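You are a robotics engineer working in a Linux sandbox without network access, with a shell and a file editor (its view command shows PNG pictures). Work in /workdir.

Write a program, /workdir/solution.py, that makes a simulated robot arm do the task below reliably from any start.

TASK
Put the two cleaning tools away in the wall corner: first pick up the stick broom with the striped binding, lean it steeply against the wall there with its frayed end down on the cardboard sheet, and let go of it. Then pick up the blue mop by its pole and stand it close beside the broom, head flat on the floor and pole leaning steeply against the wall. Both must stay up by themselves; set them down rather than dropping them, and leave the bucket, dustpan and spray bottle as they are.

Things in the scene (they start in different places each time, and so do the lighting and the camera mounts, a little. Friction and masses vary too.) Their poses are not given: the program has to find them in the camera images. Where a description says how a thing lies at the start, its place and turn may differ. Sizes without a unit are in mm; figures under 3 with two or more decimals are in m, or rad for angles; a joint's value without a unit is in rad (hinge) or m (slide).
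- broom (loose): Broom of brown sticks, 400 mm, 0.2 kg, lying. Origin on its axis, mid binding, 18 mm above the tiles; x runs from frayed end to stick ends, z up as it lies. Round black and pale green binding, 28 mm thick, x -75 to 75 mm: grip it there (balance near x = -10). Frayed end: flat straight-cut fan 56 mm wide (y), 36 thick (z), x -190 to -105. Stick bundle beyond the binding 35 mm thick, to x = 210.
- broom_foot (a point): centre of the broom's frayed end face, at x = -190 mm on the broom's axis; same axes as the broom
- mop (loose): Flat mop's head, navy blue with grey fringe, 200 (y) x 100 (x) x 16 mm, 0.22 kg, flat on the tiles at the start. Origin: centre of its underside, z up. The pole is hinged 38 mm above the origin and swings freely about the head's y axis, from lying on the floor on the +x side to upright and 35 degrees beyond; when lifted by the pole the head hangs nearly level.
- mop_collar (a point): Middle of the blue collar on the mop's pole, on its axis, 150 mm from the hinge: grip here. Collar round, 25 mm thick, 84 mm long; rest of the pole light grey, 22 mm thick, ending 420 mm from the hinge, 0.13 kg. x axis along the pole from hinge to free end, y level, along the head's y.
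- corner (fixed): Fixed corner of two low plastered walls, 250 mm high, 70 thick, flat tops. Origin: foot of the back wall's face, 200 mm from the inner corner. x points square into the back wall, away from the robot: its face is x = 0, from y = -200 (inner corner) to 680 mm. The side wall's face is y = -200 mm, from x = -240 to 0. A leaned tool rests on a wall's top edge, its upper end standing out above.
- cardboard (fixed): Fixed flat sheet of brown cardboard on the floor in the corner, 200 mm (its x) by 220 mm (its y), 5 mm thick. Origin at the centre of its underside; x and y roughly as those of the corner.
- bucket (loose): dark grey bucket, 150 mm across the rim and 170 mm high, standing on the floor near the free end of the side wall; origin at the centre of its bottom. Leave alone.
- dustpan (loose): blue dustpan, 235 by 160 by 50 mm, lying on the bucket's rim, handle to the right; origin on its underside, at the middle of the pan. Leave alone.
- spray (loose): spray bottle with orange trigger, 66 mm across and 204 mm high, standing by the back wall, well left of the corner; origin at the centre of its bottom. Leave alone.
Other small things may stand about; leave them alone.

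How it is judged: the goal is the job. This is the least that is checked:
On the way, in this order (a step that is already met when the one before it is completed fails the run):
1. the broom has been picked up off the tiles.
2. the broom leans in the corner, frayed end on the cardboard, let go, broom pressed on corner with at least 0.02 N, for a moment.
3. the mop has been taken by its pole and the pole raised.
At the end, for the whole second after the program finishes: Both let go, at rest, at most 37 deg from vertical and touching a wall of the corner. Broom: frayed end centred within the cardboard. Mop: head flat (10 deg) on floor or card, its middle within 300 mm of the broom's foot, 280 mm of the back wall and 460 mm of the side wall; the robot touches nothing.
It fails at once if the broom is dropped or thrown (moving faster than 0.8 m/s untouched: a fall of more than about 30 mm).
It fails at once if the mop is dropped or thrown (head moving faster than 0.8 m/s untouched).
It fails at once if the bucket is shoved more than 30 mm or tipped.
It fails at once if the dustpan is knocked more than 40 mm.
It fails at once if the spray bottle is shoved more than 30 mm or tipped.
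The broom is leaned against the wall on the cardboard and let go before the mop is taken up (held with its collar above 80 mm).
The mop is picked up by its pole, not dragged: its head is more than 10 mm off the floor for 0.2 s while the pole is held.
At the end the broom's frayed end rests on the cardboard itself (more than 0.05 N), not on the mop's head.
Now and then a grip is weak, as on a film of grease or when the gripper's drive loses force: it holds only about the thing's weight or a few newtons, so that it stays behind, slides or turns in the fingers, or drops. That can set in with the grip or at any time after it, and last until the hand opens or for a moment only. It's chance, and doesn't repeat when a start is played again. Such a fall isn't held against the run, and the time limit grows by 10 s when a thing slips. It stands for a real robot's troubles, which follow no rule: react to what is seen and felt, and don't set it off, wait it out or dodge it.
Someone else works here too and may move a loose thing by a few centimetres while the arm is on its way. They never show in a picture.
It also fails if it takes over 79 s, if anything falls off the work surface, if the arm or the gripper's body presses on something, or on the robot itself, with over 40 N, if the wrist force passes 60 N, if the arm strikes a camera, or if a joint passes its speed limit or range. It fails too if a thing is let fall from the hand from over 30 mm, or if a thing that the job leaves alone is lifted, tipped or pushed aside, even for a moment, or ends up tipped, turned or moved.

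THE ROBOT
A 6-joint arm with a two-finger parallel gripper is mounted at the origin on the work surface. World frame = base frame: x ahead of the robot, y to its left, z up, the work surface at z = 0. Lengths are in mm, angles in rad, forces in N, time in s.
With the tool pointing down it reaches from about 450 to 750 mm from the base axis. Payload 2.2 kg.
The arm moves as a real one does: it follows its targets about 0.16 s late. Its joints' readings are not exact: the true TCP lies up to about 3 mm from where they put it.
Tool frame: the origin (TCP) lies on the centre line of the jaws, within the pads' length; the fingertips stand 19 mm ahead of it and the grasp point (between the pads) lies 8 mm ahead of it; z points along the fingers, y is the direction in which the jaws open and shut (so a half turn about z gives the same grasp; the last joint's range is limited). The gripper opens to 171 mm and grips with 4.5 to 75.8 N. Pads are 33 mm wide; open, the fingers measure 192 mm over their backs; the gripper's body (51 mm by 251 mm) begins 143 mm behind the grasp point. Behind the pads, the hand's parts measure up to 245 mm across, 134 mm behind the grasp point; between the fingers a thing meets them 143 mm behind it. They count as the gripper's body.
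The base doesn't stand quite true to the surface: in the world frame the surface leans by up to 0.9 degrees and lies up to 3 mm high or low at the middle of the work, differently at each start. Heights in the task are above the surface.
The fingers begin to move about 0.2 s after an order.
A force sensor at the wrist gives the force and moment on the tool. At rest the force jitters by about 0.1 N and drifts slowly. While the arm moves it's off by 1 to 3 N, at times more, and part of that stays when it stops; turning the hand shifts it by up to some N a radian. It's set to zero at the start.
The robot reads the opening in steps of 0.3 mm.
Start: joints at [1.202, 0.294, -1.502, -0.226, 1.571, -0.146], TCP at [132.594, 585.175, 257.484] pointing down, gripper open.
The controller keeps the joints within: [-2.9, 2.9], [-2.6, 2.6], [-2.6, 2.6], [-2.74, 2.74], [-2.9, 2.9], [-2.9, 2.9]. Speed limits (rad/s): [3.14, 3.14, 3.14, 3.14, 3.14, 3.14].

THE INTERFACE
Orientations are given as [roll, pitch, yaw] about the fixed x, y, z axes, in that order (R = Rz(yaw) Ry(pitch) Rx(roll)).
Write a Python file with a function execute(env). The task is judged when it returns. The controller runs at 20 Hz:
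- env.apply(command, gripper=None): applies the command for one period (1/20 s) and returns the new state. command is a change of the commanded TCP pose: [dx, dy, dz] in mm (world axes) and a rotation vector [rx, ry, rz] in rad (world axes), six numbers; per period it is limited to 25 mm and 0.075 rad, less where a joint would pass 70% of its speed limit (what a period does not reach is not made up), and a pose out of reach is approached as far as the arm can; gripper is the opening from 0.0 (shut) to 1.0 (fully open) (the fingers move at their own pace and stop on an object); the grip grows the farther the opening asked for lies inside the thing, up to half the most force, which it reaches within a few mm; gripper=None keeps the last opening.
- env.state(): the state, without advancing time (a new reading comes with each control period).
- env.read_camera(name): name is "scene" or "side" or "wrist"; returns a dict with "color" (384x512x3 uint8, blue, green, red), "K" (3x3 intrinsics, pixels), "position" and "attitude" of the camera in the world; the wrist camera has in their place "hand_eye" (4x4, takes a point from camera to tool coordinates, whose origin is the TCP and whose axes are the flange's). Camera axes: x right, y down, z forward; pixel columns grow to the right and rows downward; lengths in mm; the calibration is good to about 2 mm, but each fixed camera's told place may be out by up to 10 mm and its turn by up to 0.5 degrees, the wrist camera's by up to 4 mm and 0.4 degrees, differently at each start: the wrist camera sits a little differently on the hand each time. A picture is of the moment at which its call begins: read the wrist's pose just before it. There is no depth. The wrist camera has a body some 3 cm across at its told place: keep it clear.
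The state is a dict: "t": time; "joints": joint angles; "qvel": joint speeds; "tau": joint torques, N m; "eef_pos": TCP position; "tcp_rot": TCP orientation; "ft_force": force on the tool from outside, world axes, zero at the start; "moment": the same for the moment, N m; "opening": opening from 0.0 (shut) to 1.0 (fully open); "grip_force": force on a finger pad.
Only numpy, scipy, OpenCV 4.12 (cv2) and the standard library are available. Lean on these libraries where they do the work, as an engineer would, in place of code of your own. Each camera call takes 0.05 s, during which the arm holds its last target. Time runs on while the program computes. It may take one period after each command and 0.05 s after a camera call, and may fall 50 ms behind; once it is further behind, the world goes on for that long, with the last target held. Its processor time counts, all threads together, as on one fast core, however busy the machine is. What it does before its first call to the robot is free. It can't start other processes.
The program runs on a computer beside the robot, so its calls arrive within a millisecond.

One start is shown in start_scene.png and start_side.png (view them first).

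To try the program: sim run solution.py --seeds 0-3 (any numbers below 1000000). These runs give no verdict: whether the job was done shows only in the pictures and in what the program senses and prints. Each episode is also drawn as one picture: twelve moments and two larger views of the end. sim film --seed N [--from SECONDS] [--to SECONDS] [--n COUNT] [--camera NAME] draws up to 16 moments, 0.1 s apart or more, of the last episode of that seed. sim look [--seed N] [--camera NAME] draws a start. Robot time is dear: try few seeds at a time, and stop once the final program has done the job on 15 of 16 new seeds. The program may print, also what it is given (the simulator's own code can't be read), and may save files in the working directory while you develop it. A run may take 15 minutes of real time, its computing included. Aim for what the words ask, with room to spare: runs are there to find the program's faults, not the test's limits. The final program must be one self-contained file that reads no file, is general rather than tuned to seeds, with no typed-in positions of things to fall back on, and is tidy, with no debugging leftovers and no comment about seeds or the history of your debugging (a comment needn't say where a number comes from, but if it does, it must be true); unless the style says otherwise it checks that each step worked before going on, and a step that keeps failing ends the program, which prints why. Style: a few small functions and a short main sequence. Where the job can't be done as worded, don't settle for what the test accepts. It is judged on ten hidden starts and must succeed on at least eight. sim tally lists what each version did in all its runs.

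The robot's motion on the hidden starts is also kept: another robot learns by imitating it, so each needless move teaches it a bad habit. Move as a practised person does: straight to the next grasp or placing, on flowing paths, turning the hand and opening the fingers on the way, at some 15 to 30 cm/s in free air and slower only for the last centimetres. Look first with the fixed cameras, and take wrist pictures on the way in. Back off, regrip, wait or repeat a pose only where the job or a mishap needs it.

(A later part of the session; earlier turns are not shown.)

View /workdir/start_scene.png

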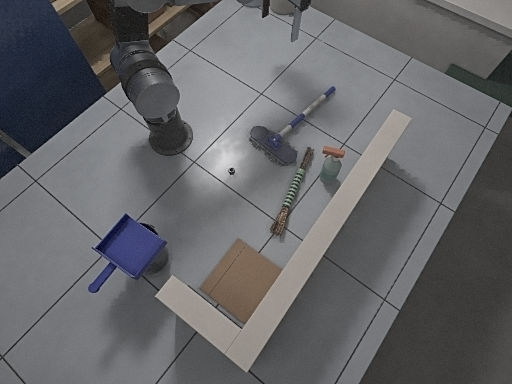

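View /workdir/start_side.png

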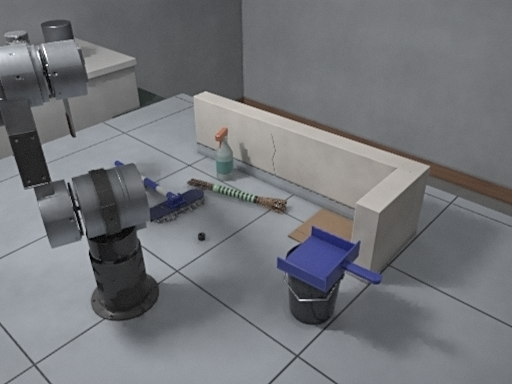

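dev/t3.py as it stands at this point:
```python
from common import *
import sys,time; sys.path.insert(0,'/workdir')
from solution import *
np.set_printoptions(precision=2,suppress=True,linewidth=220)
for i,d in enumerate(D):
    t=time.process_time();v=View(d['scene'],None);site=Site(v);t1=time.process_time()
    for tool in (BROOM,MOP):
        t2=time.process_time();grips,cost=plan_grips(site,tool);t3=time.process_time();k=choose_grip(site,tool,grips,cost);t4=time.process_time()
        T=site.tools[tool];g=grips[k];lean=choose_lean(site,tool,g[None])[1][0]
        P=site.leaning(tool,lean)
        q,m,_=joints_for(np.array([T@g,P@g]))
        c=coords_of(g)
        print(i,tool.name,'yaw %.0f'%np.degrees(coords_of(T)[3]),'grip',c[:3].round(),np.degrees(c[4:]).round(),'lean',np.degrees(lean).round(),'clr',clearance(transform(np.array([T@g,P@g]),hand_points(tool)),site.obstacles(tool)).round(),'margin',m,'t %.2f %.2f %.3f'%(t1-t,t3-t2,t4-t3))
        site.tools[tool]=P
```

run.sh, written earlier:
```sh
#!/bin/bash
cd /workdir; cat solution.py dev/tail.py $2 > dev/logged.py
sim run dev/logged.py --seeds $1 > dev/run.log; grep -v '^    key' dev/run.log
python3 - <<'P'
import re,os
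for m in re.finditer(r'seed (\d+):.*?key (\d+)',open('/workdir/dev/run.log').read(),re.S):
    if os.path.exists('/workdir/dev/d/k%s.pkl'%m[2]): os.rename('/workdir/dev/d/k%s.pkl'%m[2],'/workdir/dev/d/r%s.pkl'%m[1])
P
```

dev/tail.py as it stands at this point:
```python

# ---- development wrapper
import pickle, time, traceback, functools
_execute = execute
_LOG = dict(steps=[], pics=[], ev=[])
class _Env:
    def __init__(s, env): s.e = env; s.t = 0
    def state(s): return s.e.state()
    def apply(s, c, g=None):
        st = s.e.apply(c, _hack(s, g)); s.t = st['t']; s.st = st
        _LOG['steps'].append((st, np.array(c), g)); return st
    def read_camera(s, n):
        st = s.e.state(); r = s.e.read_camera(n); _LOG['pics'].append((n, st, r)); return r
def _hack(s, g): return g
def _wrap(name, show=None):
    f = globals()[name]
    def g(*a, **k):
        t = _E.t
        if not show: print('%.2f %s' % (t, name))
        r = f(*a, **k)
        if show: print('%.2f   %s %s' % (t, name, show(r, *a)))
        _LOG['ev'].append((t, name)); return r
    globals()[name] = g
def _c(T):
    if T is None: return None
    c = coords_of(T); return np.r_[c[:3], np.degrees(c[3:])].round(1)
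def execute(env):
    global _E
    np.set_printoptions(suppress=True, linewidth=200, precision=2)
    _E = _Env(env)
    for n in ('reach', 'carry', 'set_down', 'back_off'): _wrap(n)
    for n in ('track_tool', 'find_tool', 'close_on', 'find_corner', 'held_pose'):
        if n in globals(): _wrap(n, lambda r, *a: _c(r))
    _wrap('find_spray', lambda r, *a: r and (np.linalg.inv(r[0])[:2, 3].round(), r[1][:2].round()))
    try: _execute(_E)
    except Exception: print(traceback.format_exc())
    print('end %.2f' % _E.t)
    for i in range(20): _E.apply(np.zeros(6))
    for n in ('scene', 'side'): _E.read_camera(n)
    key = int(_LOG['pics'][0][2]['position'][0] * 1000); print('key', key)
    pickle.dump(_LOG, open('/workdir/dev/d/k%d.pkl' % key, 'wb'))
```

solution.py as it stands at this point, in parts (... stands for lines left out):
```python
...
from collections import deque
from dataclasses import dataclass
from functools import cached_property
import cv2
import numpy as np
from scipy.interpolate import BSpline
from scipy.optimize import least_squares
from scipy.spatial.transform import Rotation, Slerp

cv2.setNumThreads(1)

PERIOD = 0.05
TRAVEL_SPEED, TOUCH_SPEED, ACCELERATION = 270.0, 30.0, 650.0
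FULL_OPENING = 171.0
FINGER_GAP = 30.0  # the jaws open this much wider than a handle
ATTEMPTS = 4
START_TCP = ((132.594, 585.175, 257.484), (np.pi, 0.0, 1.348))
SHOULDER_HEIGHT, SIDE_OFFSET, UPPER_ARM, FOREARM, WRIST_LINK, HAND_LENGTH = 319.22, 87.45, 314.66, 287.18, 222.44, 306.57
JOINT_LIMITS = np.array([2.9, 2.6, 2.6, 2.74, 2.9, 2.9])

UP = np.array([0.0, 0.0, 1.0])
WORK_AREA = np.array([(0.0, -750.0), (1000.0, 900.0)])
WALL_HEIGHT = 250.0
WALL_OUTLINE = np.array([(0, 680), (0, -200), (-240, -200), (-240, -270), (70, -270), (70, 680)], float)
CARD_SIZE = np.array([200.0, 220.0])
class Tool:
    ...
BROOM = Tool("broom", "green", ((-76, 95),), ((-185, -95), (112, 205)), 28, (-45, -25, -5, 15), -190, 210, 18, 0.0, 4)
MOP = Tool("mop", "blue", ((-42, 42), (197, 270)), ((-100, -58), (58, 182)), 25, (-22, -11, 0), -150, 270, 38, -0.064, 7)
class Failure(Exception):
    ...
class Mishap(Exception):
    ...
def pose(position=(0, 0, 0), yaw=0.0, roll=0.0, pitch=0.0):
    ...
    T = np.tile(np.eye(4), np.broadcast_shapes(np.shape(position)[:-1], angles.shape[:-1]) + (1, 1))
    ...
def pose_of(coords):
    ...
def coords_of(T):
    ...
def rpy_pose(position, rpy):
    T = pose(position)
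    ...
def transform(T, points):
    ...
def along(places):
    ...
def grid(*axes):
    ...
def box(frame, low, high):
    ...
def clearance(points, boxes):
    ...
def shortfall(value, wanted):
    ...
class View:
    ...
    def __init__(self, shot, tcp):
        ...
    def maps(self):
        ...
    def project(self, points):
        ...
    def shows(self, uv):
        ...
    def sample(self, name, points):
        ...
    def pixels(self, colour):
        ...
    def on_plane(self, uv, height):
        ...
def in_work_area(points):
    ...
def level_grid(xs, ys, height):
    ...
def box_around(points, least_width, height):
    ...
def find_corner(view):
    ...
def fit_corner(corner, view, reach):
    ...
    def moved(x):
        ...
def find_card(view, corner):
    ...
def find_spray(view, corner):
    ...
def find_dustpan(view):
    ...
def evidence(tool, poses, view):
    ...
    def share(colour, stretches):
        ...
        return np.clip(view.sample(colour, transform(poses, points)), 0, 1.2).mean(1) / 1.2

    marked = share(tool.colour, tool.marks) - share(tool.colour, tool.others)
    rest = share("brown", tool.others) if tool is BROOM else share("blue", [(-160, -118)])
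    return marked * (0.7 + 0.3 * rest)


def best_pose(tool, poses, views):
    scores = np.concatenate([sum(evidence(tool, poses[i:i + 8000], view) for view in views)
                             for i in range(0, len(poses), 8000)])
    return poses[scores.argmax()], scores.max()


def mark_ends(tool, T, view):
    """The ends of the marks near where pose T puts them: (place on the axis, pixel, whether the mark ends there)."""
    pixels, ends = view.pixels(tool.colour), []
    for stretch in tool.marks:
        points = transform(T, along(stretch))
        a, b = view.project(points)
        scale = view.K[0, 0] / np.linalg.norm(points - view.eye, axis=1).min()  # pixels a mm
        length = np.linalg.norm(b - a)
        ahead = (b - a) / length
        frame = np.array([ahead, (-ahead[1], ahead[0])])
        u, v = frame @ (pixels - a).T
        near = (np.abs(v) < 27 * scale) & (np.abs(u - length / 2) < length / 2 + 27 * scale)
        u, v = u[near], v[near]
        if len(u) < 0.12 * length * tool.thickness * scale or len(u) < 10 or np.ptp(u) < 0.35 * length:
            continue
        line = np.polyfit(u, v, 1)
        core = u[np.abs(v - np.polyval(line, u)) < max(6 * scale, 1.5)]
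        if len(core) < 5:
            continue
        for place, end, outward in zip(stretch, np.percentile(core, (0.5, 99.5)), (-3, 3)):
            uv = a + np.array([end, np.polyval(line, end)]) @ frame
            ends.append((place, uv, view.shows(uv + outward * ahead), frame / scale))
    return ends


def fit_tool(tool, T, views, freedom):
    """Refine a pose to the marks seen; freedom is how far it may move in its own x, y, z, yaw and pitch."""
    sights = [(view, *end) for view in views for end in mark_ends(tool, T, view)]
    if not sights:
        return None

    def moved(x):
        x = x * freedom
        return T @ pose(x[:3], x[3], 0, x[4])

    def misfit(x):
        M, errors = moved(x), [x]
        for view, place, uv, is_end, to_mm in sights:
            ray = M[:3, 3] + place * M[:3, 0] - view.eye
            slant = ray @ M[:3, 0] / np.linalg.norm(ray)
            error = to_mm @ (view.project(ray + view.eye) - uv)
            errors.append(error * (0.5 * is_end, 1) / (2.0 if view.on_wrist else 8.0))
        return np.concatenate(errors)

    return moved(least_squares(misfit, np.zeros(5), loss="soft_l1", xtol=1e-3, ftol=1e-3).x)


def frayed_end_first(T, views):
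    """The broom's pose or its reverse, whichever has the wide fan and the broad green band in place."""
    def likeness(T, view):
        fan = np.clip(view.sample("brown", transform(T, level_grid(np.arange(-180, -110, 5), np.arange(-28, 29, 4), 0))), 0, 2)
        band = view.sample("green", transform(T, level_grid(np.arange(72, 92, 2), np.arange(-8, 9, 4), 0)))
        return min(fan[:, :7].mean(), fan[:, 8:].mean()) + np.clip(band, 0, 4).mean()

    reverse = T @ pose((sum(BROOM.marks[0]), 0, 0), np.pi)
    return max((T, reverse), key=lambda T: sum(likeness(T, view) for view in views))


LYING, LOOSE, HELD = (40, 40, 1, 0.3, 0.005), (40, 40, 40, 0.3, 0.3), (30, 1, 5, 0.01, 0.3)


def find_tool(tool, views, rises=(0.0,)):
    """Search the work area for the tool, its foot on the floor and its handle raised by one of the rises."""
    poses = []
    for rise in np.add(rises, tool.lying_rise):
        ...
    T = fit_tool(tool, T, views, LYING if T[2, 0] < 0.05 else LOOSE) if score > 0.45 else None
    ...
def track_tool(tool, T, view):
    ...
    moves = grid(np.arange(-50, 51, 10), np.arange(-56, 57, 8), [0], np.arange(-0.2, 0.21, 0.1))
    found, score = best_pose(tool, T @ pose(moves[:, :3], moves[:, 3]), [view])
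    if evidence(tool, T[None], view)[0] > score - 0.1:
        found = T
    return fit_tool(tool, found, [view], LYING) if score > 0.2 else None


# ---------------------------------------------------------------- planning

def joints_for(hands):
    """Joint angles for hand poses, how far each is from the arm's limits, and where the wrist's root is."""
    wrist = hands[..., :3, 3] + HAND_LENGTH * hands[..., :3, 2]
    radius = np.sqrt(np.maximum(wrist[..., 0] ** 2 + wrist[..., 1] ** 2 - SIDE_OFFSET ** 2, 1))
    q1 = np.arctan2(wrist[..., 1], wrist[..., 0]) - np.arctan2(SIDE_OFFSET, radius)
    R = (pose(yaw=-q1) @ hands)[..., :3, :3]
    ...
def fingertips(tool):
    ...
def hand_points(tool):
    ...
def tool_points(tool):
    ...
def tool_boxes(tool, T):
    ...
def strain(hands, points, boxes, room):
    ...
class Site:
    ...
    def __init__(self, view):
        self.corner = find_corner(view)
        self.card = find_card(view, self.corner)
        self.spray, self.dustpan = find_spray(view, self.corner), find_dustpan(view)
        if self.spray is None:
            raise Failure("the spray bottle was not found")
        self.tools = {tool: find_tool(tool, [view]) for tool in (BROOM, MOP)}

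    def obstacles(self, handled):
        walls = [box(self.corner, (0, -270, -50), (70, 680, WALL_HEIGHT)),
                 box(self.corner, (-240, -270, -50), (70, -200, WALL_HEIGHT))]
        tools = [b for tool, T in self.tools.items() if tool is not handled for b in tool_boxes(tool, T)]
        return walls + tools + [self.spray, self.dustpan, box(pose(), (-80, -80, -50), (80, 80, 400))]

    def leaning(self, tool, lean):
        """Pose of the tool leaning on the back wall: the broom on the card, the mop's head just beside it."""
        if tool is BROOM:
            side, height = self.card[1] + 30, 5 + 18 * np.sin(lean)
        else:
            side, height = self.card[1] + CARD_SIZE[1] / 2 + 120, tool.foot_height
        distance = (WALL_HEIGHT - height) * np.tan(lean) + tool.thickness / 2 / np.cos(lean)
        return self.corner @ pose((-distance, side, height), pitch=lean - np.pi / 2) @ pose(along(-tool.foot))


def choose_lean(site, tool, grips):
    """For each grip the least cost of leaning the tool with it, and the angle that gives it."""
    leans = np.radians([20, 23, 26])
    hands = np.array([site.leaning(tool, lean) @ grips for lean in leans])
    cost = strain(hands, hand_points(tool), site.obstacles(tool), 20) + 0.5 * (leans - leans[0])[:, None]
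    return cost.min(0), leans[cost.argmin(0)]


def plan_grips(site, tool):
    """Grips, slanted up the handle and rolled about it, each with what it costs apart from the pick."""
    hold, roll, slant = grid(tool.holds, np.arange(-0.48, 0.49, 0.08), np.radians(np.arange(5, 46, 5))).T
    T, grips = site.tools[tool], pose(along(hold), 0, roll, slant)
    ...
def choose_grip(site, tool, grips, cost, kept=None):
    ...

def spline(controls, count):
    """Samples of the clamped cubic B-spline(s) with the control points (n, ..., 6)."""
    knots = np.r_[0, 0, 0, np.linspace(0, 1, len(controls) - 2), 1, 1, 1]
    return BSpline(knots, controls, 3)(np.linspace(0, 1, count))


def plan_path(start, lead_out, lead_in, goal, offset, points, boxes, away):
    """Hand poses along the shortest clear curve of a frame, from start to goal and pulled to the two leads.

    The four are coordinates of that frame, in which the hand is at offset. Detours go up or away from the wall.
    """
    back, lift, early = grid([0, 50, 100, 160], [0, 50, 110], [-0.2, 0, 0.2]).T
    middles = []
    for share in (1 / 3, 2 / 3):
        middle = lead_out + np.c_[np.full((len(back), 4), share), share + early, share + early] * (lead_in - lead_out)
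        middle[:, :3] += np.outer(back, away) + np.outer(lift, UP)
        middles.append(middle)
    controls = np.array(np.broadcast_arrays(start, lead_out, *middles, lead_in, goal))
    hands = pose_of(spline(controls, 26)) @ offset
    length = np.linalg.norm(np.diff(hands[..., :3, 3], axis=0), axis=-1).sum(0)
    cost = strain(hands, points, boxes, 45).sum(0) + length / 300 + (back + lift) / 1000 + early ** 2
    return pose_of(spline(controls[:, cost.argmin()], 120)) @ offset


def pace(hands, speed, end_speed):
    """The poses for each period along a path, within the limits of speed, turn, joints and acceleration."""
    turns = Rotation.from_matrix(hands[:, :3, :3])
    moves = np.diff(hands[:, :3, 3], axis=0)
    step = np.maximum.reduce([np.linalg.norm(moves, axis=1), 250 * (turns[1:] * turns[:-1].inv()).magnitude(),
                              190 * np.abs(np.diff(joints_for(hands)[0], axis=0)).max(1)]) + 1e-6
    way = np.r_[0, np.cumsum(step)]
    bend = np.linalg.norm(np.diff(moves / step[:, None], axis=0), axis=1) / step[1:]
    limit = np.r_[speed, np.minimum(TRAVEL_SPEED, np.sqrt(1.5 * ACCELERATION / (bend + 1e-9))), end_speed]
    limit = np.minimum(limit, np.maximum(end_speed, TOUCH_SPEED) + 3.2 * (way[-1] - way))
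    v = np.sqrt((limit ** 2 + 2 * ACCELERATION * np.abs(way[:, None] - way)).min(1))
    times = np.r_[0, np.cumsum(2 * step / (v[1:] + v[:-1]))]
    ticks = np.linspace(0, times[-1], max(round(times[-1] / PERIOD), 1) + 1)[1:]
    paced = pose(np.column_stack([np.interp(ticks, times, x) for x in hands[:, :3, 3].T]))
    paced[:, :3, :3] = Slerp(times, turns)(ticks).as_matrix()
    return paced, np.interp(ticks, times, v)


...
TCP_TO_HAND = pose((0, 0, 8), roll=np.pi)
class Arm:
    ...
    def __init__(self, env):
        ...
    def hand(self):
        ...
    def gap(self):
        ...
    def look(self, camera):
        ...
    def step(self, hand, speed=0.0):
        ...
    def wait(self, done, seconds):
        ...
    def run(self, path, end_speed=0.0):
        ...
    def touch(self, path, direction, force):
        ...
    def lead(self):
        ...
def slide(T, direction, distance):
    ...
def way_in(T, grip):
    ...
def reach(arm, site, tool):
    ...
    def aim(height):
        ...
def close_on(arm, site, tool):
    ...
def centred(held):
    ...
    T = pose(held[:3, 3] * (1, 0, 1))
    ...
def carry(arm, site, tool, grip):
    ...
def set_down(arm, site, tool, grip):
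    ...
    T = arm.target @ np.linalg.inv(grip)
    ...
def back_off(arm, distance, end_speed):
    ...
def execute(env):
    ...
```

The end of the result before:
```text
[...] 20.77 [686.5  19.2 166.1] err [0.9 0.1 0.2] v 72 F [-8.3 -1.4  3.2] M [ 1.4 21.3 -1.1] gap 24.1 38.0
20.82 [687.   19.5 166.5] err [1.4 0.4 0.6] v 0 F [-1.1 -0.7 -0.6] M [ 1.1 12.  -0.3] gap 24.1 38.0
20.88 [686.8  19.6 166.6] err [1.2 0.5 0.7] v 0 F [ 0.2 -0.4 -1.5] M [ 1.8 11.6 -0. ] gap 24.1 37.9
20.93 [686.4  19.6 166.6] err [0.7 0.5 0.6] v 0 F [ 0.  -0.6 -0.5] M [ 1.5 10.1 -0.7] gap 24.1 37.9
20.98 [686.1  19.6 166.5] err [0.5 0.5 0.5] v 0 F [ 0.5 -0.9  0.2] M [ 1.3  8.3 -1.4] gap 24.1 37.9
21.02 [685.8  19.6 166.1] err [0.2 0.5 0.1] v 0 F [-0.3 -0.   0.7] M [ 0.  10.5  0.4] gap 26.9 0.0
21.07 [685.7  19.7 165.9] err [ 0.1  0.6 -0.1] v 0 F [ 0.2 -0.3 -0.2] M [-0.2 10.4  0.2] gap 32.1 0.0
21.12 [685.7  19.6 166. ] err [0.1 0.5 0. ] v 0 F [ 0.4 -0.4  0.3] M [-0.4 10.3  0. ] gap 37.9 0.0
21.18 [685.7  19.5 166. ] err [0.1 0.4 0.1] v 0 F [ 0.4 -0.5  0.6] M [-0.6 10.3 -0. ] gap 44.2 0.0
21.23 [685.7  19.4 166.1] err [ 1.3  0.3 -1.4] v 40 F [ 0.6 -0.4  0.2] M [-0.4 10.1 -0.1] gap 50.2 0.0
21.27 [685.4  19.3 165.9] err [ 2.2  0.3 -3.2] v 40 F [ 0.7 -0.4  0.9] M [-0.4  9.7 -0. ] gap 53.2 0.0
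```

```bash
cd /workdir; python3 - <<'E'
s=open('solution.py').read()
def sub(a,b,new):
    global s
    i=s.index(a); j=s.index(b,i) if b else len(s)
    s=s[:i]+new+s[j:]
sub('def mark_ends','def frayed_end_first','''def mark_ends(tool, T, view):
    """The ends of the marks near where pose T puts them.

    Each is (place on the axis, pixel, whether the picture's border leaves it whole, map from pixels to mm).
    """
    pixels, ends = view.pixels(tool.colour), []
    for stretch in tool.marks:
        points = transform(T, along(stretch))
        a, b = view.project(points)
        scale = view.K[0, 0] / np.linalg.norm(points.mean(0) - view.eye)  # pixels a mm
        length = np.linalg.norm(b - a)
        ahead = (b - a) / length
        frame = np.array([ahead, (-ahead[1], ahead[0])])
        u, v = frame @ (pixels - a).T
        near = (np.abs(v) < 28 * scale) & (np.abs(u - length / 2) < length / 2 + 28 * scale)
        u, v = u[near], v[near]
        if len(u) < max(0.12 * length * tool.thickness * scale, 10) or np.ptp(u) < 0.35 * length:
            continue
        line = np.polyfit(u, v, 1)
        core = u[np.abs(v - np.polyval(line, u)) < max(6 * scale, 1.5)]
        for place, end, outward in zip(stretch, np.percentile(core, (0.5, 99.5)) if len(core) > 4 else (), (-3, 3)):
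            uv = a + np.array([end, np.polyval(line, end)]) @ frame
            ends.append((place, uv, view.shows(uv + outward * ahead), frame / scale))
    return ends


def fit_tool(tool, T, views, freedom):
    """Refine a pose to the marks seen; freedom is how far it may move in its own x, y, z, yaw and pitch."""
    sights = [(view, *end) for view in views for end in mark_ends(tool, T, view)]
    if not sights:
        return None

    def moved(x):
        x = x * freedom
        return T @ pose(x[:3], x[3], 0, x[4])

    def misfit(x):
        M, errors = moved(x), [x]
        for view, place, uv, whole, to_mm in sights:
            error = to_mm @ (view.project(M[:3, 3] + place * M[:3, 0]) - uv)
            errors.append(error * (0.5 * whole, 1) / (2.0 if view.on_wrist else 8.0))
        return np.concatenate(errors)

    return moved(least_squares(misfit, np.zeros(5), loss="soft_l1", xtol=1e-3, ftol=1e-3).x)


''')
sub('LYING, LOOSE','# ---------------------------------------------------------------- planning','''def thin_spots(tool, view, height):
    """Places on a level plane under the pixels of the tool's colour, without those of broad patches."""
    spots = view.on_plane(view.pixels(tool.colour)[::1 + 8 * view.on_wrist], height)
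    spots = np.unique((spots[in_work_area(spots), :2] / 14).round(), axis=0) * 14
    spots = np.c_[spots, np.full(len(spots), height)]
    ring = transform(pose(yaw=np.arange(0, 6.28, 0.3)), along([45]))[:, 0]
    return spots[(view.sample(tool.colour, spots[:, None] + ring) > 1).mean(1) < 0.36] if len(spots) else spots


def find_tool(tool, views, rises=(0.0,)):
    """Search the work area for the tool, its foot on the floor and its handle raised by one of the rises."""
    poses = []
    for rise in np.add(rises, tool.lying_rise):
        spots = np.concatenate([thin_spots(tool, view, tool.foot_height - tool.foot * np.sin(rise)) for view in views])
        poses.append(pose(spots[:, None], np.arange(0, 6.28, 0.07), 0, -rise).reshape(-1, 4, 4))
    T, score = best_pose(tool, np.concatenate(poses), views)
    T = fit_tool(tool, T, views, freedom_of(T)) if score > 0.45 else None
    return frayed_end_first(T, views) if tool is BROOM and T is not None and T[2, 0] < 0.1 else T


def freedom_of(T):
    """How far a fit may move a tool: one that lies keeps its height and slope."""
    return (40, 40, 1, 0.3, 0.005) if T[2, 0] < 0.05 else (20, 20, 10, 0.2, 0.08)


def track_tool(tool, T, view):
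    """The tool's pose in a new picture, if it is within a few centimetres of T."""
    moves = grid(np.arange(-50, 51, 10), np.arange(-56, 57, 8), [0], np.arange(-0.2, 0.21, 0.1))
    found, score = best_pose(tool, T @ pose(moves[:, :3], moves[:, 3]), [view])
    if evidence(tool, T[None], view)[0] > score - 0.1:
        found = T
    return fit_tool(tool, found, [view], freedom_of(T)) if score > 0.2 else None


def find_grip(tool, grip, hand, views):
    """The grip after the tool has slid or turned between the pads, or None."""
    slid, turn = grid(np.arange(tool.foot + 50, tool.top - 20, 6) - grip[0, 3], np.arange(-1.0, 1.3, 0.04)).T
    held = np.linalg.inv(grip)
    T, score = best_pose(tool, hand @ pose(pitch=-turn) @ held @ pose(along(-slid)), views)
    if score < 0.3:
        return None
    # The fit works in a frame whose y is the jaws' axis, the only one the tool can turn about.
    roll = pose(roll=coords_of(grip)[4])
    T = fit_tool(tool, T @ roll, views, (20, 1, 8, 0.01, 0.15))
    return None if T is None else np.linalg.inv(centred(np.linalg.inv(hand) @ T @ roll.T))


def centred(held):
    """A tool's pose in the hand, moved into the plane midway between the jaws."""
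    T = pose(held[:3, 3] * (1, 0, 1))
    T[:3, :3] = Rotation.align_vectors([held[:3, 0] * (1, 0, 1)], [held[:3, 0]])[0].as_matrix() @ held[:3, :3]
    return T


''')
sub('def best_pose','def mark_ends','''def best_pose(tool, poses, views):
    if not len(poses):
        return None, 0.0
    scores = np.concatenate([sum(evidence(tool, poses[i:i + 8000], view) for view in views)
                             for i in range(0, len(poses), 8000)])
    return poses[scores.argmax()], scores.max()


''')
sub('        if self.spray is None:','    def obstacles','''        self.tools = {tool: find_tool(tool, [view]) for tool in (BROOM, MOP)}
        for name, found in (("spray bottle", self.spray), ("broom", self.tools[BROOM]), ("mop", self.tools[MOP])):
            if found is None:
                raise Failure(f"the {name} was not found")

''')
s=s.replace('''@ pose(along(-tool.foot))


def choose_lean''','''@ pose(along(-tool.foot))

    def is_put_away(self, tool):
        """Whether the tool, as last seen, leans steeply on the back wall with its foot in its place."""
        foot, top = transform(np.linalg.inv(self.corner) @ self.tools[tool], along([tool.foot, tool.top]))
        axis = (top - foot) / (tool.top - tool.foot)
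        if axis[2] < np.cos(np.radians(33)) or foot[0] + axis[0] / axis[2] * (WALL_HEIGHT - foot[2]) < -40:
            return False
        if tool is BROOM:
            return bool(np.all(np.abs(foot[:2] - self.card) < CARD_SIZE / 2 - 15))
        broom_foot = transform(np.linalg.inv(self.corner) @ self.tools[BROOM], along([BROOM.foot]))[0]
        return np.linalg.norm(foot[:2] - broom_foot[:2]) < 280 and foot[1] < 240


def choose_lean''')
sub('def plan_path','def pace','''def plan_path(site, tool, points, offset, outset, arrival, costs=(0.0,)):
    """Hand poses along the shortest clear curve of a frame in which the hand is at offset.

    outset holds alternative first control points (alternatives, n, 6), each with one of the costs, and
    arrival the last ones (m, 6). Between them the curve may make a detour upwards or away from the wall.
    """
    first, back, lift = grid(range(len(outset)), [0, 50, 100, 160], [0, 50, 110]).T
    outset = np.swapaxes(np.array(outset)[np.int32(first)], 0, 1)
    detour = np.c_[np.outer(back, -site.corner[:3, 0]) + np.outer(lift, UP), np.zeros((len(back), 3))]
    middle = [outset[-1] + share * (arrival[0] - outset[-1]) + detour for share in (1 / 3, 2 / 3)]
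    controls = np.array(np.broadcast_arrays(*outset, *middle, *arrival))
    hands = pose_of(spline(controls, 32)) @ offset
    length = np.linalg.norm(np.diff(hands[..., :3, 3], axis=0), axis=-1).sum(0)
    cost = strain(hands, points, site.obstacles(tool), 45).sum(0) + length / 300 + (back + lift) / 1000
    return pose_of(spline(controls[:, np.argmin(cost + np.take(costs, np.int32(first)))], 120)) @ offset


''')
s=s.replace('+ 3.2 * (way[-1] - way)','+ 4 * (way[-1] - way)')
sub('    def wait(',None,'''    def wait(self, seconds, done=lambda: False):
        for _ in range(round(seconds / PERIOD)):
            if done():
                break
            self.step(self.target)

    def run(self, path, end_speed=0.0):
        """Follow a path, yielding after each period the distance to its end; a period lost to a picture is made up."""
        hands, speeds = pace(path, self.speed, end_speed)
        i = 0
        while i < len(hands):
            self.step(hands[i], speeds[i])
            stepped = self.state["t"]
            yield np.linalg.norm(path[-1, :3, 3] - hands[i, :3, 3])
            i += 2 if self.env.state()["t"] > stepped + PERIOD / 2 and i + 3 < len(hands) else 1

    def move(self, path, end_speed=0.0):
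        deque(self.run(path, end_speed), maxlen=0)

    def touch(self, path, direction, force):
        """Follow a slow path until something resists along the direction; say whether something did."""
        rest = np.median(self.forces, axis=0)
        for hand in path:
            self.step(hand)
            if (rest - self.state["ft_force"]) @ direction > force:
                self.step(pose(-0.5 * direction) @ self.hand)
                return True
        return False

    def course(self):
        """The first control points of a curve that carries on the present motion."""
        now = coords_of(self.target)
        move = now - coords_of(self.previous)
        return [now, now + move * 4 * min(1, self.speed * PERIOD / (np.linalg.norm(move[:3]) + 1e-6))]


def slide(T, direction, distance):
    """Poses at touching speed along a straight line."""
    steps = np.linspace(0, distance, round(distance / TOUCH_SPEED / PERIOD) + 1)[1:]
    return pose(np.outer(steps, direction)) @ T


class Hold:
    """A tool in the hand, watched for slips."""

    def __init__(self, arm, tool, grip):
        self.arm, self.tool, self.grip = arm, tool, grip
        self.marks = self.marks_in(arm.look("wrist"))

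    def marks_in(self, view):
        ends = mark_ends(self.tool, self.arm.hand @ np.linalg.inv(self.grip), view)
        return {place: uv for place, uv, whole, _ in ends if whole}

    def check(self):
        if self.arm.gap < 12:
            raise Mishap(f"the {self.tool.name} slipped out of the hand")

    def has_slipped(self):
        marks = self.marks_in(self.arm.look("wrist"))
        return any(place not in marks or np.linalg.norm(marks[place] - uv) > 5 for place, uv in self.marks.items())

    def measure(self):
        """Stop and find out how the tool sits in the hand."""
        self.arm.wait(0.3)
        views = [self.arm.look(camera) for camera in CAMERAS]
        self.check()
        grip = find_grip(self.tool, self.grip, self.arm.hand, views)
        if grip is None:
            raise Mishap(f"the {self.tool.name} cannot be seen in the hand")
        self.grip = grip
        self.marks = self.marks_in(views[-1])


# ---------------------------------------------------------------- the steps

def reach(arm, site, tool):
    """Bring the open jaws around the handle, correcting the aim with wrist pictures on the way in."""
    grips, cost = plan_grips(site, tool)
    choice = choose_grip(site, tool, grips, cost)
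    arm.opening = tool.thickness + FINGER_GAP

    def aim(*heights):
        """Coordinates above the grip, square to the handle and to the jaws' axis."""
        T, hand = site.tools[tool], site.tools[tool] @ grips[choice]
        return [coords_of(pose(height * np.cross(T[:3, 0], hand[:3, 1])) @ hand) for height in heights]

    path = plan_path(site, tool, hand_points(tool), pose(), [arm.course()], aim(170, 10))
    for distance in (130, 50):
        next(left for left in arm.run(path, TOUCH_SPEED) if left < distance)
        view = arm.look("wrist")
        seen = track_tool(tool, site.tools[tool], view)
        if seen is None:
            raise Mishap(f"the {tool.name} is not where it was seen")
        site.tools[tool] = seen
        site.spray = find_spray(view, site.corner) or site.spray
        choice = choose_grip(site, tool, grips, cost, choice)
        path = pose_of(spline(np.array(arm.course() + aim(10 + 0.5 * distance, 10 + 0.25 * distance, 10)), 50))
    arm.move(path, TOUCH_SPEED)
    return np.subtract(*aim(0, 1))[:3]


def grasp(arm, site, tool):
    """Take the handle between the jaws, which centre it and square it up."""
    inward = reach(arm, site, tool)
    on_floor = arm.touch(slide(arm.target, inward, 10), inward, 4.0)
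    arm.opening = 0.0
    if on_floor or arm.touch([arm.target] * 4, inward, 4.0):
        arm.step(pose(-1.5 * inward) @ arm.target)
    arm.wait(1.2, lambda: arm.state["grip_force"] > 2 and arm.gap < tool.thickness + 2 or arm.gap < 12)
    if abs(arm.gap - tool.thickness) > 9:
        raise Mishap(f"the jaws shut to {arm.gap:.0f} mm, not on the {tool.name}'s handle")
    return Hold(arm, tool, np.linalg.inv(centred(np.linalg.inv(arm.hand) @ site.tools[tool])))


def carry(arm, site, hold):
    """Raise the handle about the foot and bring the foot to just above its place; say whether the grip held."""
    tool, foot = hold.tool, pose(along(hold.tool.foot))
    offset = np.linalg.inv(foot) @ hold.grip
    start = coords_of(arm.target @ np.linalg.inv(offset))
    goal = coords_of(site.leaning(tool, choose_lean(site, tool, hold.grip[None])[1][0]) @ foot) + (0, 0, 11, 0, 0, -0.07)
    goal[5] = min(goal[5], max(start[5], -np.pi / 2))  # a tool that hangs upright is carried so
    lift, rise = max(tool.foot_height + 45 - start[2], 5), goal[5] - start[5]
    outset = [[start, start + (0, 0, 0.25 * lift, 0, 0, 0.45 * share * rise), start + (0, 0, lift, 0, 0, share * rise)]
              for share in (0.8, 0.55, 0.3)]
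    arrival = [goal + np.r_[-15 * site.corner[:2, 0], 42, 0, 0, 0], goal]
    points = np.r_[hand_points(tool), transform(np.linalg.inv(hold.grip), tool_points(tool))]
    path = plan_path(site, tool, points, offset, outset, arrival, (0, 0.4, 0.8))
    for i, _ in enumerate(arm.run(path, TOUCH_SPEED)):
        hold.check()
        if i % 10 == 9 and hold.has_slipped():
            return False
    return not hold.has_slipped()


def set_down(arm, site, hold):
    """Lower the foot until it bears, then tip the handle about it until it meets the wall."""
    tool = hold.tool
    print('floor', arm.touch(slide(arm.target, -UP, 35), -UP, 2.5), (arm.hand @ np.linalg.inv(hold.grip) @ (tool.foot, 0, 0, 1))[2])
    arm.wait(0.1)
    if hold.has_slipped():
        hold.measure()
    T = arm.target @ np.linalg.inv(hold.grip)
    pivot = pose(transform(T, [(tool.foot, 0, -18 if tool is BROOM else 0)])[0], coords_of(site.corner)[3])
    foot, top = transform(np.linalg.inv(site.corner) @ T, along([tool.foot, tool.top]))
    gap = np.arctan2(-foot[0], WALL_HEIGHT - foot[2]) - np.arctan2(top[0] - foot[0], top[2] - foot[2]) - 0.055
    near = max(gap - 0.07, 0)
    angles = np.r_[np.arange(0, near, 0.012), np.arange(near, gap + 0.1, 0.0045)]
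    r = arm.touch(pivot @ pose(pitch=angles) @ np.linalg.inv(pivot) @ arm.target, site.corner[:3, 0], 2.5)
    T2 = arm.hand @ np.linalg.inv(hold.grip)
    print('wall', r, 'err mm', (coords_of(T2)[5] - coords_of(T)[5] - gap) * 250, np.degrees(coords_of(T2)[5]) + 90)
    hold.check()
    site.tools[tool] = arm.hand @ np.linalg.inv(hold.grip)


def let_go(arm, tool, end_speed):
    """Open the jaws and draw them off the handle."""
    arm.opening = tool.thickness + FINGER_GAP
    arm.wait(1.0, lambda: arm.gap > tool.thickness + 12)
    arm.move(arm.target @ pose(np.outer(np.linspace(0, 85, 20), UP)), end_speed)


def still_there(site, tool, view):
    """Whether the picture shows the tool's marks where it was left."""
    T = site.tools[tool]
    errors = [to_mm @ (view.project(transform(T, along([place]))[0]) - uv) for place, uv, _, to_mm in mark_ends(tool, T, view)]
    return len(errors) > 0 and np.abs(errors[:2]).max() < (15 if view.on_wrist else 22)


def relocate(arm, site, tool):
    """Let the tool come to rest and find it again, if need be with the arm out of the cameras' way."""
    for aside in (False, True):
        if aside:
            start = coords_of(rpy_pose(*START_TCP) @ TCP_TO_HAND)
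            arm.move(plan_path(site, tool, hand_points(tool), pose(), [arm.course()], [start + (0, 0, 50, 0, 0, 0), start]))
        arm.wait(0.4)
        T = find_tool(tool, [arm.look(camera) for camera in CAMERAS], np.radians([0, 8, 18, 28, 38, 48, 56, 64, 72, 80]))
        if T is not None:
            site.tools[tool] = T
            return
    raise Failure(f"the {tool.name} was lost from sight")


def put_away(arm, site, tool, end_speed):
    """Pick a tool up and lean it in its place, starting afresh after a mishap."""
    for _ in range(ATTEMPTS):
        try:
            hold = grasp(arm, site, tool)
            for _ in range(3):
                if carry(arm, site, hold):
                    break
                hold.measure()
            set_down(arm, site, hold)
            let_go(arm, tool, end_speed)
            if still_there(site, tool, arm.look("wrist")) and site.is_put_away(tool):
                return
            print(f"the {tool.name} did not stay as it was set")
        except Mishap as mishap:
            print(mishap)
            let_go(arm, tool, 0)
        relocate(arm, site, tool)
        if site.is_put_away(tool):
            return
    raise Failure(f"the {tool.name} could not be put away in {ATTEMPTS} attempts")


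def execute(env):
    arm = Arm(env)
    try:
        site = Site(arm.look("scene"))
        put_away(arm, site, BROOM, end_speed=170)
        put_away(arm, site, MOP, end_speed=0)
        if not any(still_there(site, BROOM, arm.look(camera)) for camera in CAMERAS):
            relocate(arm, site, BROOM)
            if not site.is_put_away(BROOM):
                put_away(arm, site, BROOM, end_speed=0)
        print("both tools lean in the corner")
    except Failure as failure:
        print("stopped:", failure)
''')
s=s.replace('ATTEMPTS = 4\n','ATTEMPTS = 4\nCAMERAS = ("scene", "side", "wrist")\n')
open('solution.py','w').write(s)
t=open('dev/tail.py').read()
t=t.replace("'back_off'","'let_go', 'relocate'").replace("'close_on', 'find_corner', 'held_pose'","'find_corner', 'find_grip'")
t=t.replace("    try: _execute","""    _wrap('grasp', lambda r, *a: _c(r.grip))
    _wrap('still_there', lambda r, *a: r)
    mi = Hold.marks_in
    def marks_in(s, v):
        r = mi(s, v); _LOG.setdefault('marks', []).append((_E.t, s.tool.name, r)); return r
    Hold.marks_in = marks_in
    try: _execute""")
t=t.replace("if show: print(","if show and (name != 'find_spray' or r): print(")
open('dev/tail.py','w').write(t)
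E
cd dev; OMP_NUM_THREADS=1 python3 t3.py | cut -c1-28 | paste -sd' ' ; ./run.sh 0-3
```

```text
0 broom yaw 83 grip [-25.  - 0 mop yaw 76 grip [-11.   0. 1 broom yaw 65 grip [-25.  - 1 mop yaw 87 grip [-11.   0. 2 broom yaw 69 grip [-25.  - 2 mop yaw 60 grip [-22.   1. 3 broom yaw 71 grip [-5. -0. 3 mop yaw 54 grip [-22.   1. 4 broom yaw 52 grip [-5. -0. 4 mop yaw 52 grip [-22.   1. 5 broom yaw 64 grip [-5. -0. 5 mop yaw 86 grip [-11.   0. 6 broom yaw 83 grip [-5. -0. 6 mop yaw 65 grip [-22.  -0. 7 broom yaw 58 grip [-5. -0. 7 mop yaw 81 grip [-11.  -0. 8 broom yaw 67 grip [-5. -0. 8 mop yaw 63 grip [-11.  -0. 9 broom yaw 86 grip [-5. -0. 9 mop yaw 64 grip [-11.   0. 10 broom yaw 85 grip [-5. -0 10 mop yaw 82 grip [-11.   0 11 broom yaw 71 grip [-5. -0 11 mop yaw 95 grip [-11.   0 12 broom yaw 64 grip [-5. -0 12 mop yaw 83 grip [-11.   0 13 broom yaw 58 grip [-5. -0 13 mop yaw 44 grip [-22.   2 14 broom yaw 78 grip [-5. -0 14 mop yaw 66 grip [-11.   0 15 broom yaw 78 grip [-5. -0 15 mop yaw 63 grip [-11.   0 16 broom yaw 82 grip [-45.   16 mop yaw 44 grip [-22.   0 17 broom yaw 81 grip [-5. -0 17 mop yaw 53 grip [-11.   0 18 broom yaw 76 grip [-25.   18 mop yaw 58 grip [-11.   0 19 broom yaw 70 grip [-5. -0 19 mop yaw 100 grip [-11.   
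seed 0: ran (27.5 s, 0.05 s of it while the program computed)
  peaks (forces smoothed over 0.04 s; joint_speed as a share of its limit): {'wrist_N': 7.27, 'joint_speed': 0.51}
  printed:
    0.00   find_corner [ 619.9 -308.8    0.    -6.9    0.     0. ]
    0.00   find_spray (array([588., 159.]), array([34., 35.]))
    0.00   find_tool [467.   27.8  18.   83.3   0.    0. ]
    0.00   find_tool [359.6 480.8  28.2  76.3   0.    3.7]
    0.00 reach
    2.70   track_tool [473.9   7.3  18.   82.4  -0.    0. ]
    3.15   track_tool [475.5   9.2  18.1  83.6   0.    0. ]
    0.00   grasp [-25.    0.    2.2   0.   -0.   20. ]
    4.80 carry
    8.25 set_down
    floor True 3.6721643250523925
    wall True err mm 11.955985151353504 21.922711448252556
    10.70 let_go
    11.60   still_there True
    11.60 reach
    15.05   track_tool [365.5 449.1  30.1  76.1  -0.    3.7]
    15.55   track_tool [365.6 442.   30.6  76.1  -0.    3.7]
    11.60   grasp [-10.9   0.   -3.4   0.    0.   30. ]
    17.20 carry
    20.95 set_down
    floor True 25.385939628408835
    wall True err mm 17.64046329575025 22.72541900041817
    23.70 let_go
    24.95   still_there True
    24.95   still_there False
    24.95   still_there True
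    both tools lean in the corner
    end 24.95
seed 1: stopped at 19.89 s: the force at the wrist passed 60 N (19.89 s, 0.07 s of it while the program computed)
  peaks (forces smoothed over 0.04 s; joint_speed as a share of its limit): {'wrist_N': 63.06, 'joint_speed': 0.51}
  printed:
    0.00   find_corner [ 665.5 -155.1    0.    -0.5    0.     0. ]
    0.00   find_spray (array([583., 294.]), array([34., 34.]))
    0.00   find_tool [480.6  22.2  18.   64.7   0.    0. ]
    0.00   find_tool [430.  498.2  28.8  86.6  -0.1   3.7]
    0.00 reach
    2.72   track_tool [472.2  21.   17.9  65.1   0.   -0. ]
    3.17   track_tool [470.6  18.7  18.   64.5   0.   -0. ]
    0.00   grasp [-24.9   0.    2.4   0.   -0.1  20. ]
    4.82 carry
    7.57 set_down
    floor True 4.023753132055106
    wall True err mm 0.6832354610249604 19.515537058894665
    9.52 let_go
    10.42   still_there True
    10.42 reach
    13.17   track_tool [422.4 492.3  29.2  86.6  -0.1   3.7]
    13.62   track_tool [423.  487.3  29.6  86.5  -0.1   3.7]
    10.42   grasp [-14.9   0.   -3.8   0.    0.1  25.2]
    15.27 carry
    18.77 set_down
    floor True 32.77582965144401
    wall True err mm 0.4137853252320928 16.30369949347123
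    19.82 let_go
seed 2: ran (36.24 s, 0.94 s of it while the program computed)
  peaks (forces smoothed over 0.04 s; joint_speed as a share of its limit): {'wrist_N': 13.57, 'joint_speed': 0.51}; upsets: ['broom was moved 19 mm at 2.8 s']
  printed:
    0.00   find_corner [ 637.8 -256.9    0.     0.     0.     0. ]
    0.00   find_spray (array([543., 180.]), array([36., 34.]))
    0.00   find_tool [447.1 -55.9  18.   68.7   0.    0. ]
    0.00   find_tool [489.8 497.3  28.   59.7  -0.    3.7]
    0.00 reach
    2.92   track_tool [458.2 -60.   18.   69.6   0.   -0. ]
    3.37   track_tool [457.  -59.7  18.   68.2   0.    0. ]
    0.00   grasp [-25.    0.    3.2   0.   -0.   25. ]
    5.02 carry
    the broom slipped out of the hand
    5.52 let_go
    7.02 relocate
    7.42   find_tool [462.6 -50.6  36.   67.    0.3   5. ]
    7.42 reach
    8.05   track_tool [462.6 -51.   36.   67.3   0.4   5. ]
    8.55   track_tool [461.8 -51.3  35.9  67.3   0.4   5. ]
    8.55   find_spray (array([462., -42.]), array([34., 34.]))
    7.42   grasp [-24.9  -0.3  -3.7   0.   -4.6  45. ]
    10.40 carry
    the broom slipped out of the hand
    10.80 let_go
    12.30 relocate
    12.70   find_tool [467.7 -44.3  40.9  67.8   0.1  -3.8]
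    12.70 reach
    13.34   track_tool [467.8 -44.4  41.2  67.8   0.1  -3.5]
    13.89   track_tool [467.6 -47.2  40.6  67.7   0.1  -4.2]
    12.70   grasp [-4.9 -0.  -3.8 -0.  -0.  35. ]
    15.59 carry
    17.04   find_grip [-0.8  0.   3.9  0.  -0.  38.1]
    17.04 carry
    19.04 set_down
    floor True 12.271840064514578
    wall True err mm -10.599260914768246 17.472556388551453
    20.34 let_go
    21.29   still_there True
    21.29 reach
    24.34   track_tool [491.1 474.4  29.3  58.7  -0.1   3.7]
    24.89   track_tool [490.3 469.4  29.6  58.4  -0.1   3.7]
    21.29   grasp [-22.    0.6   2.4   0.  -13.8  20. ]
    26.54 carry
    30.09 set_down
    floor True 27.34381171868398
    wall True err mm 15.787147499412734 27.8306203442326
    32.49 let_go
    33.74   still_there True
    33.74   still_there True
    both tools lean in the corner
    end 33.74
seed 3: ran (23.42 s, 0.07 s of it while the program computed)
  peaks (forces smoothed over 0.04 s; joint_speed as a share of its limit): {'wrist_N': 22.78, 'joint_speed': 0.5}; upsets: ['broom was moved 25 mm at 2.0 s']
  printed:
    0.00   find_corner [694.2 -45.1   0.   -1.2   0.    0. ]
    0.00   find_spray (array([616., 400.]), array([34., 34.]))
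    0.00   find_tool [488.6  48.8  18.   71.5   0.    0. ]
    0.00   find_tool [436.5 411.   28.8  53.8   0.1   3.7]
    0.00 reach
    2.62   track_tool [470.4  62.6  18.   71.4  -0.    0. ]
    3.12   track_tool [470.9  62.4  18.1  71.6   0.    0. ]
    0.00   grasp [-4.9  0.   4.1  0.  -0.  30. ]
    4.77 carry
    7.67 set_down
    floor True 5.834763437127151
    wall True err mm 1.3057854765462662 19.74453463173262
    9.57 let_go
    10.47   still_there True
    10.47 reach
    12.72   track_tool [432.3 413.6  28.8  53.2   0.1   3.7]
    13.17   track_tool [431.5 411.5  29.   52.6   0.    3.7]
    10.47   grasp [-21.9   1.3   4.    0.  -18.4  20. ]
    14.82 carry
    17.67 set_down
    floor True 36.915546011550106
    wall True err mm 4.666633734075193 20.959651048623186
    19.67 let_go
    20.92   still_there True
    20.92   still_there True
    both tools lean in the corner
    end 20.92
seed 0 drawn, picture: /workdir/pics/film_28_0.png
seed 1 drawn, picture: /workdir/pics/film_28_1.png
seed 2 drawn, picture: /workdir/pics/film_28_2.png
seed 3 drawn, picture: /workdir/pics/film_28_3.png
4 run
```

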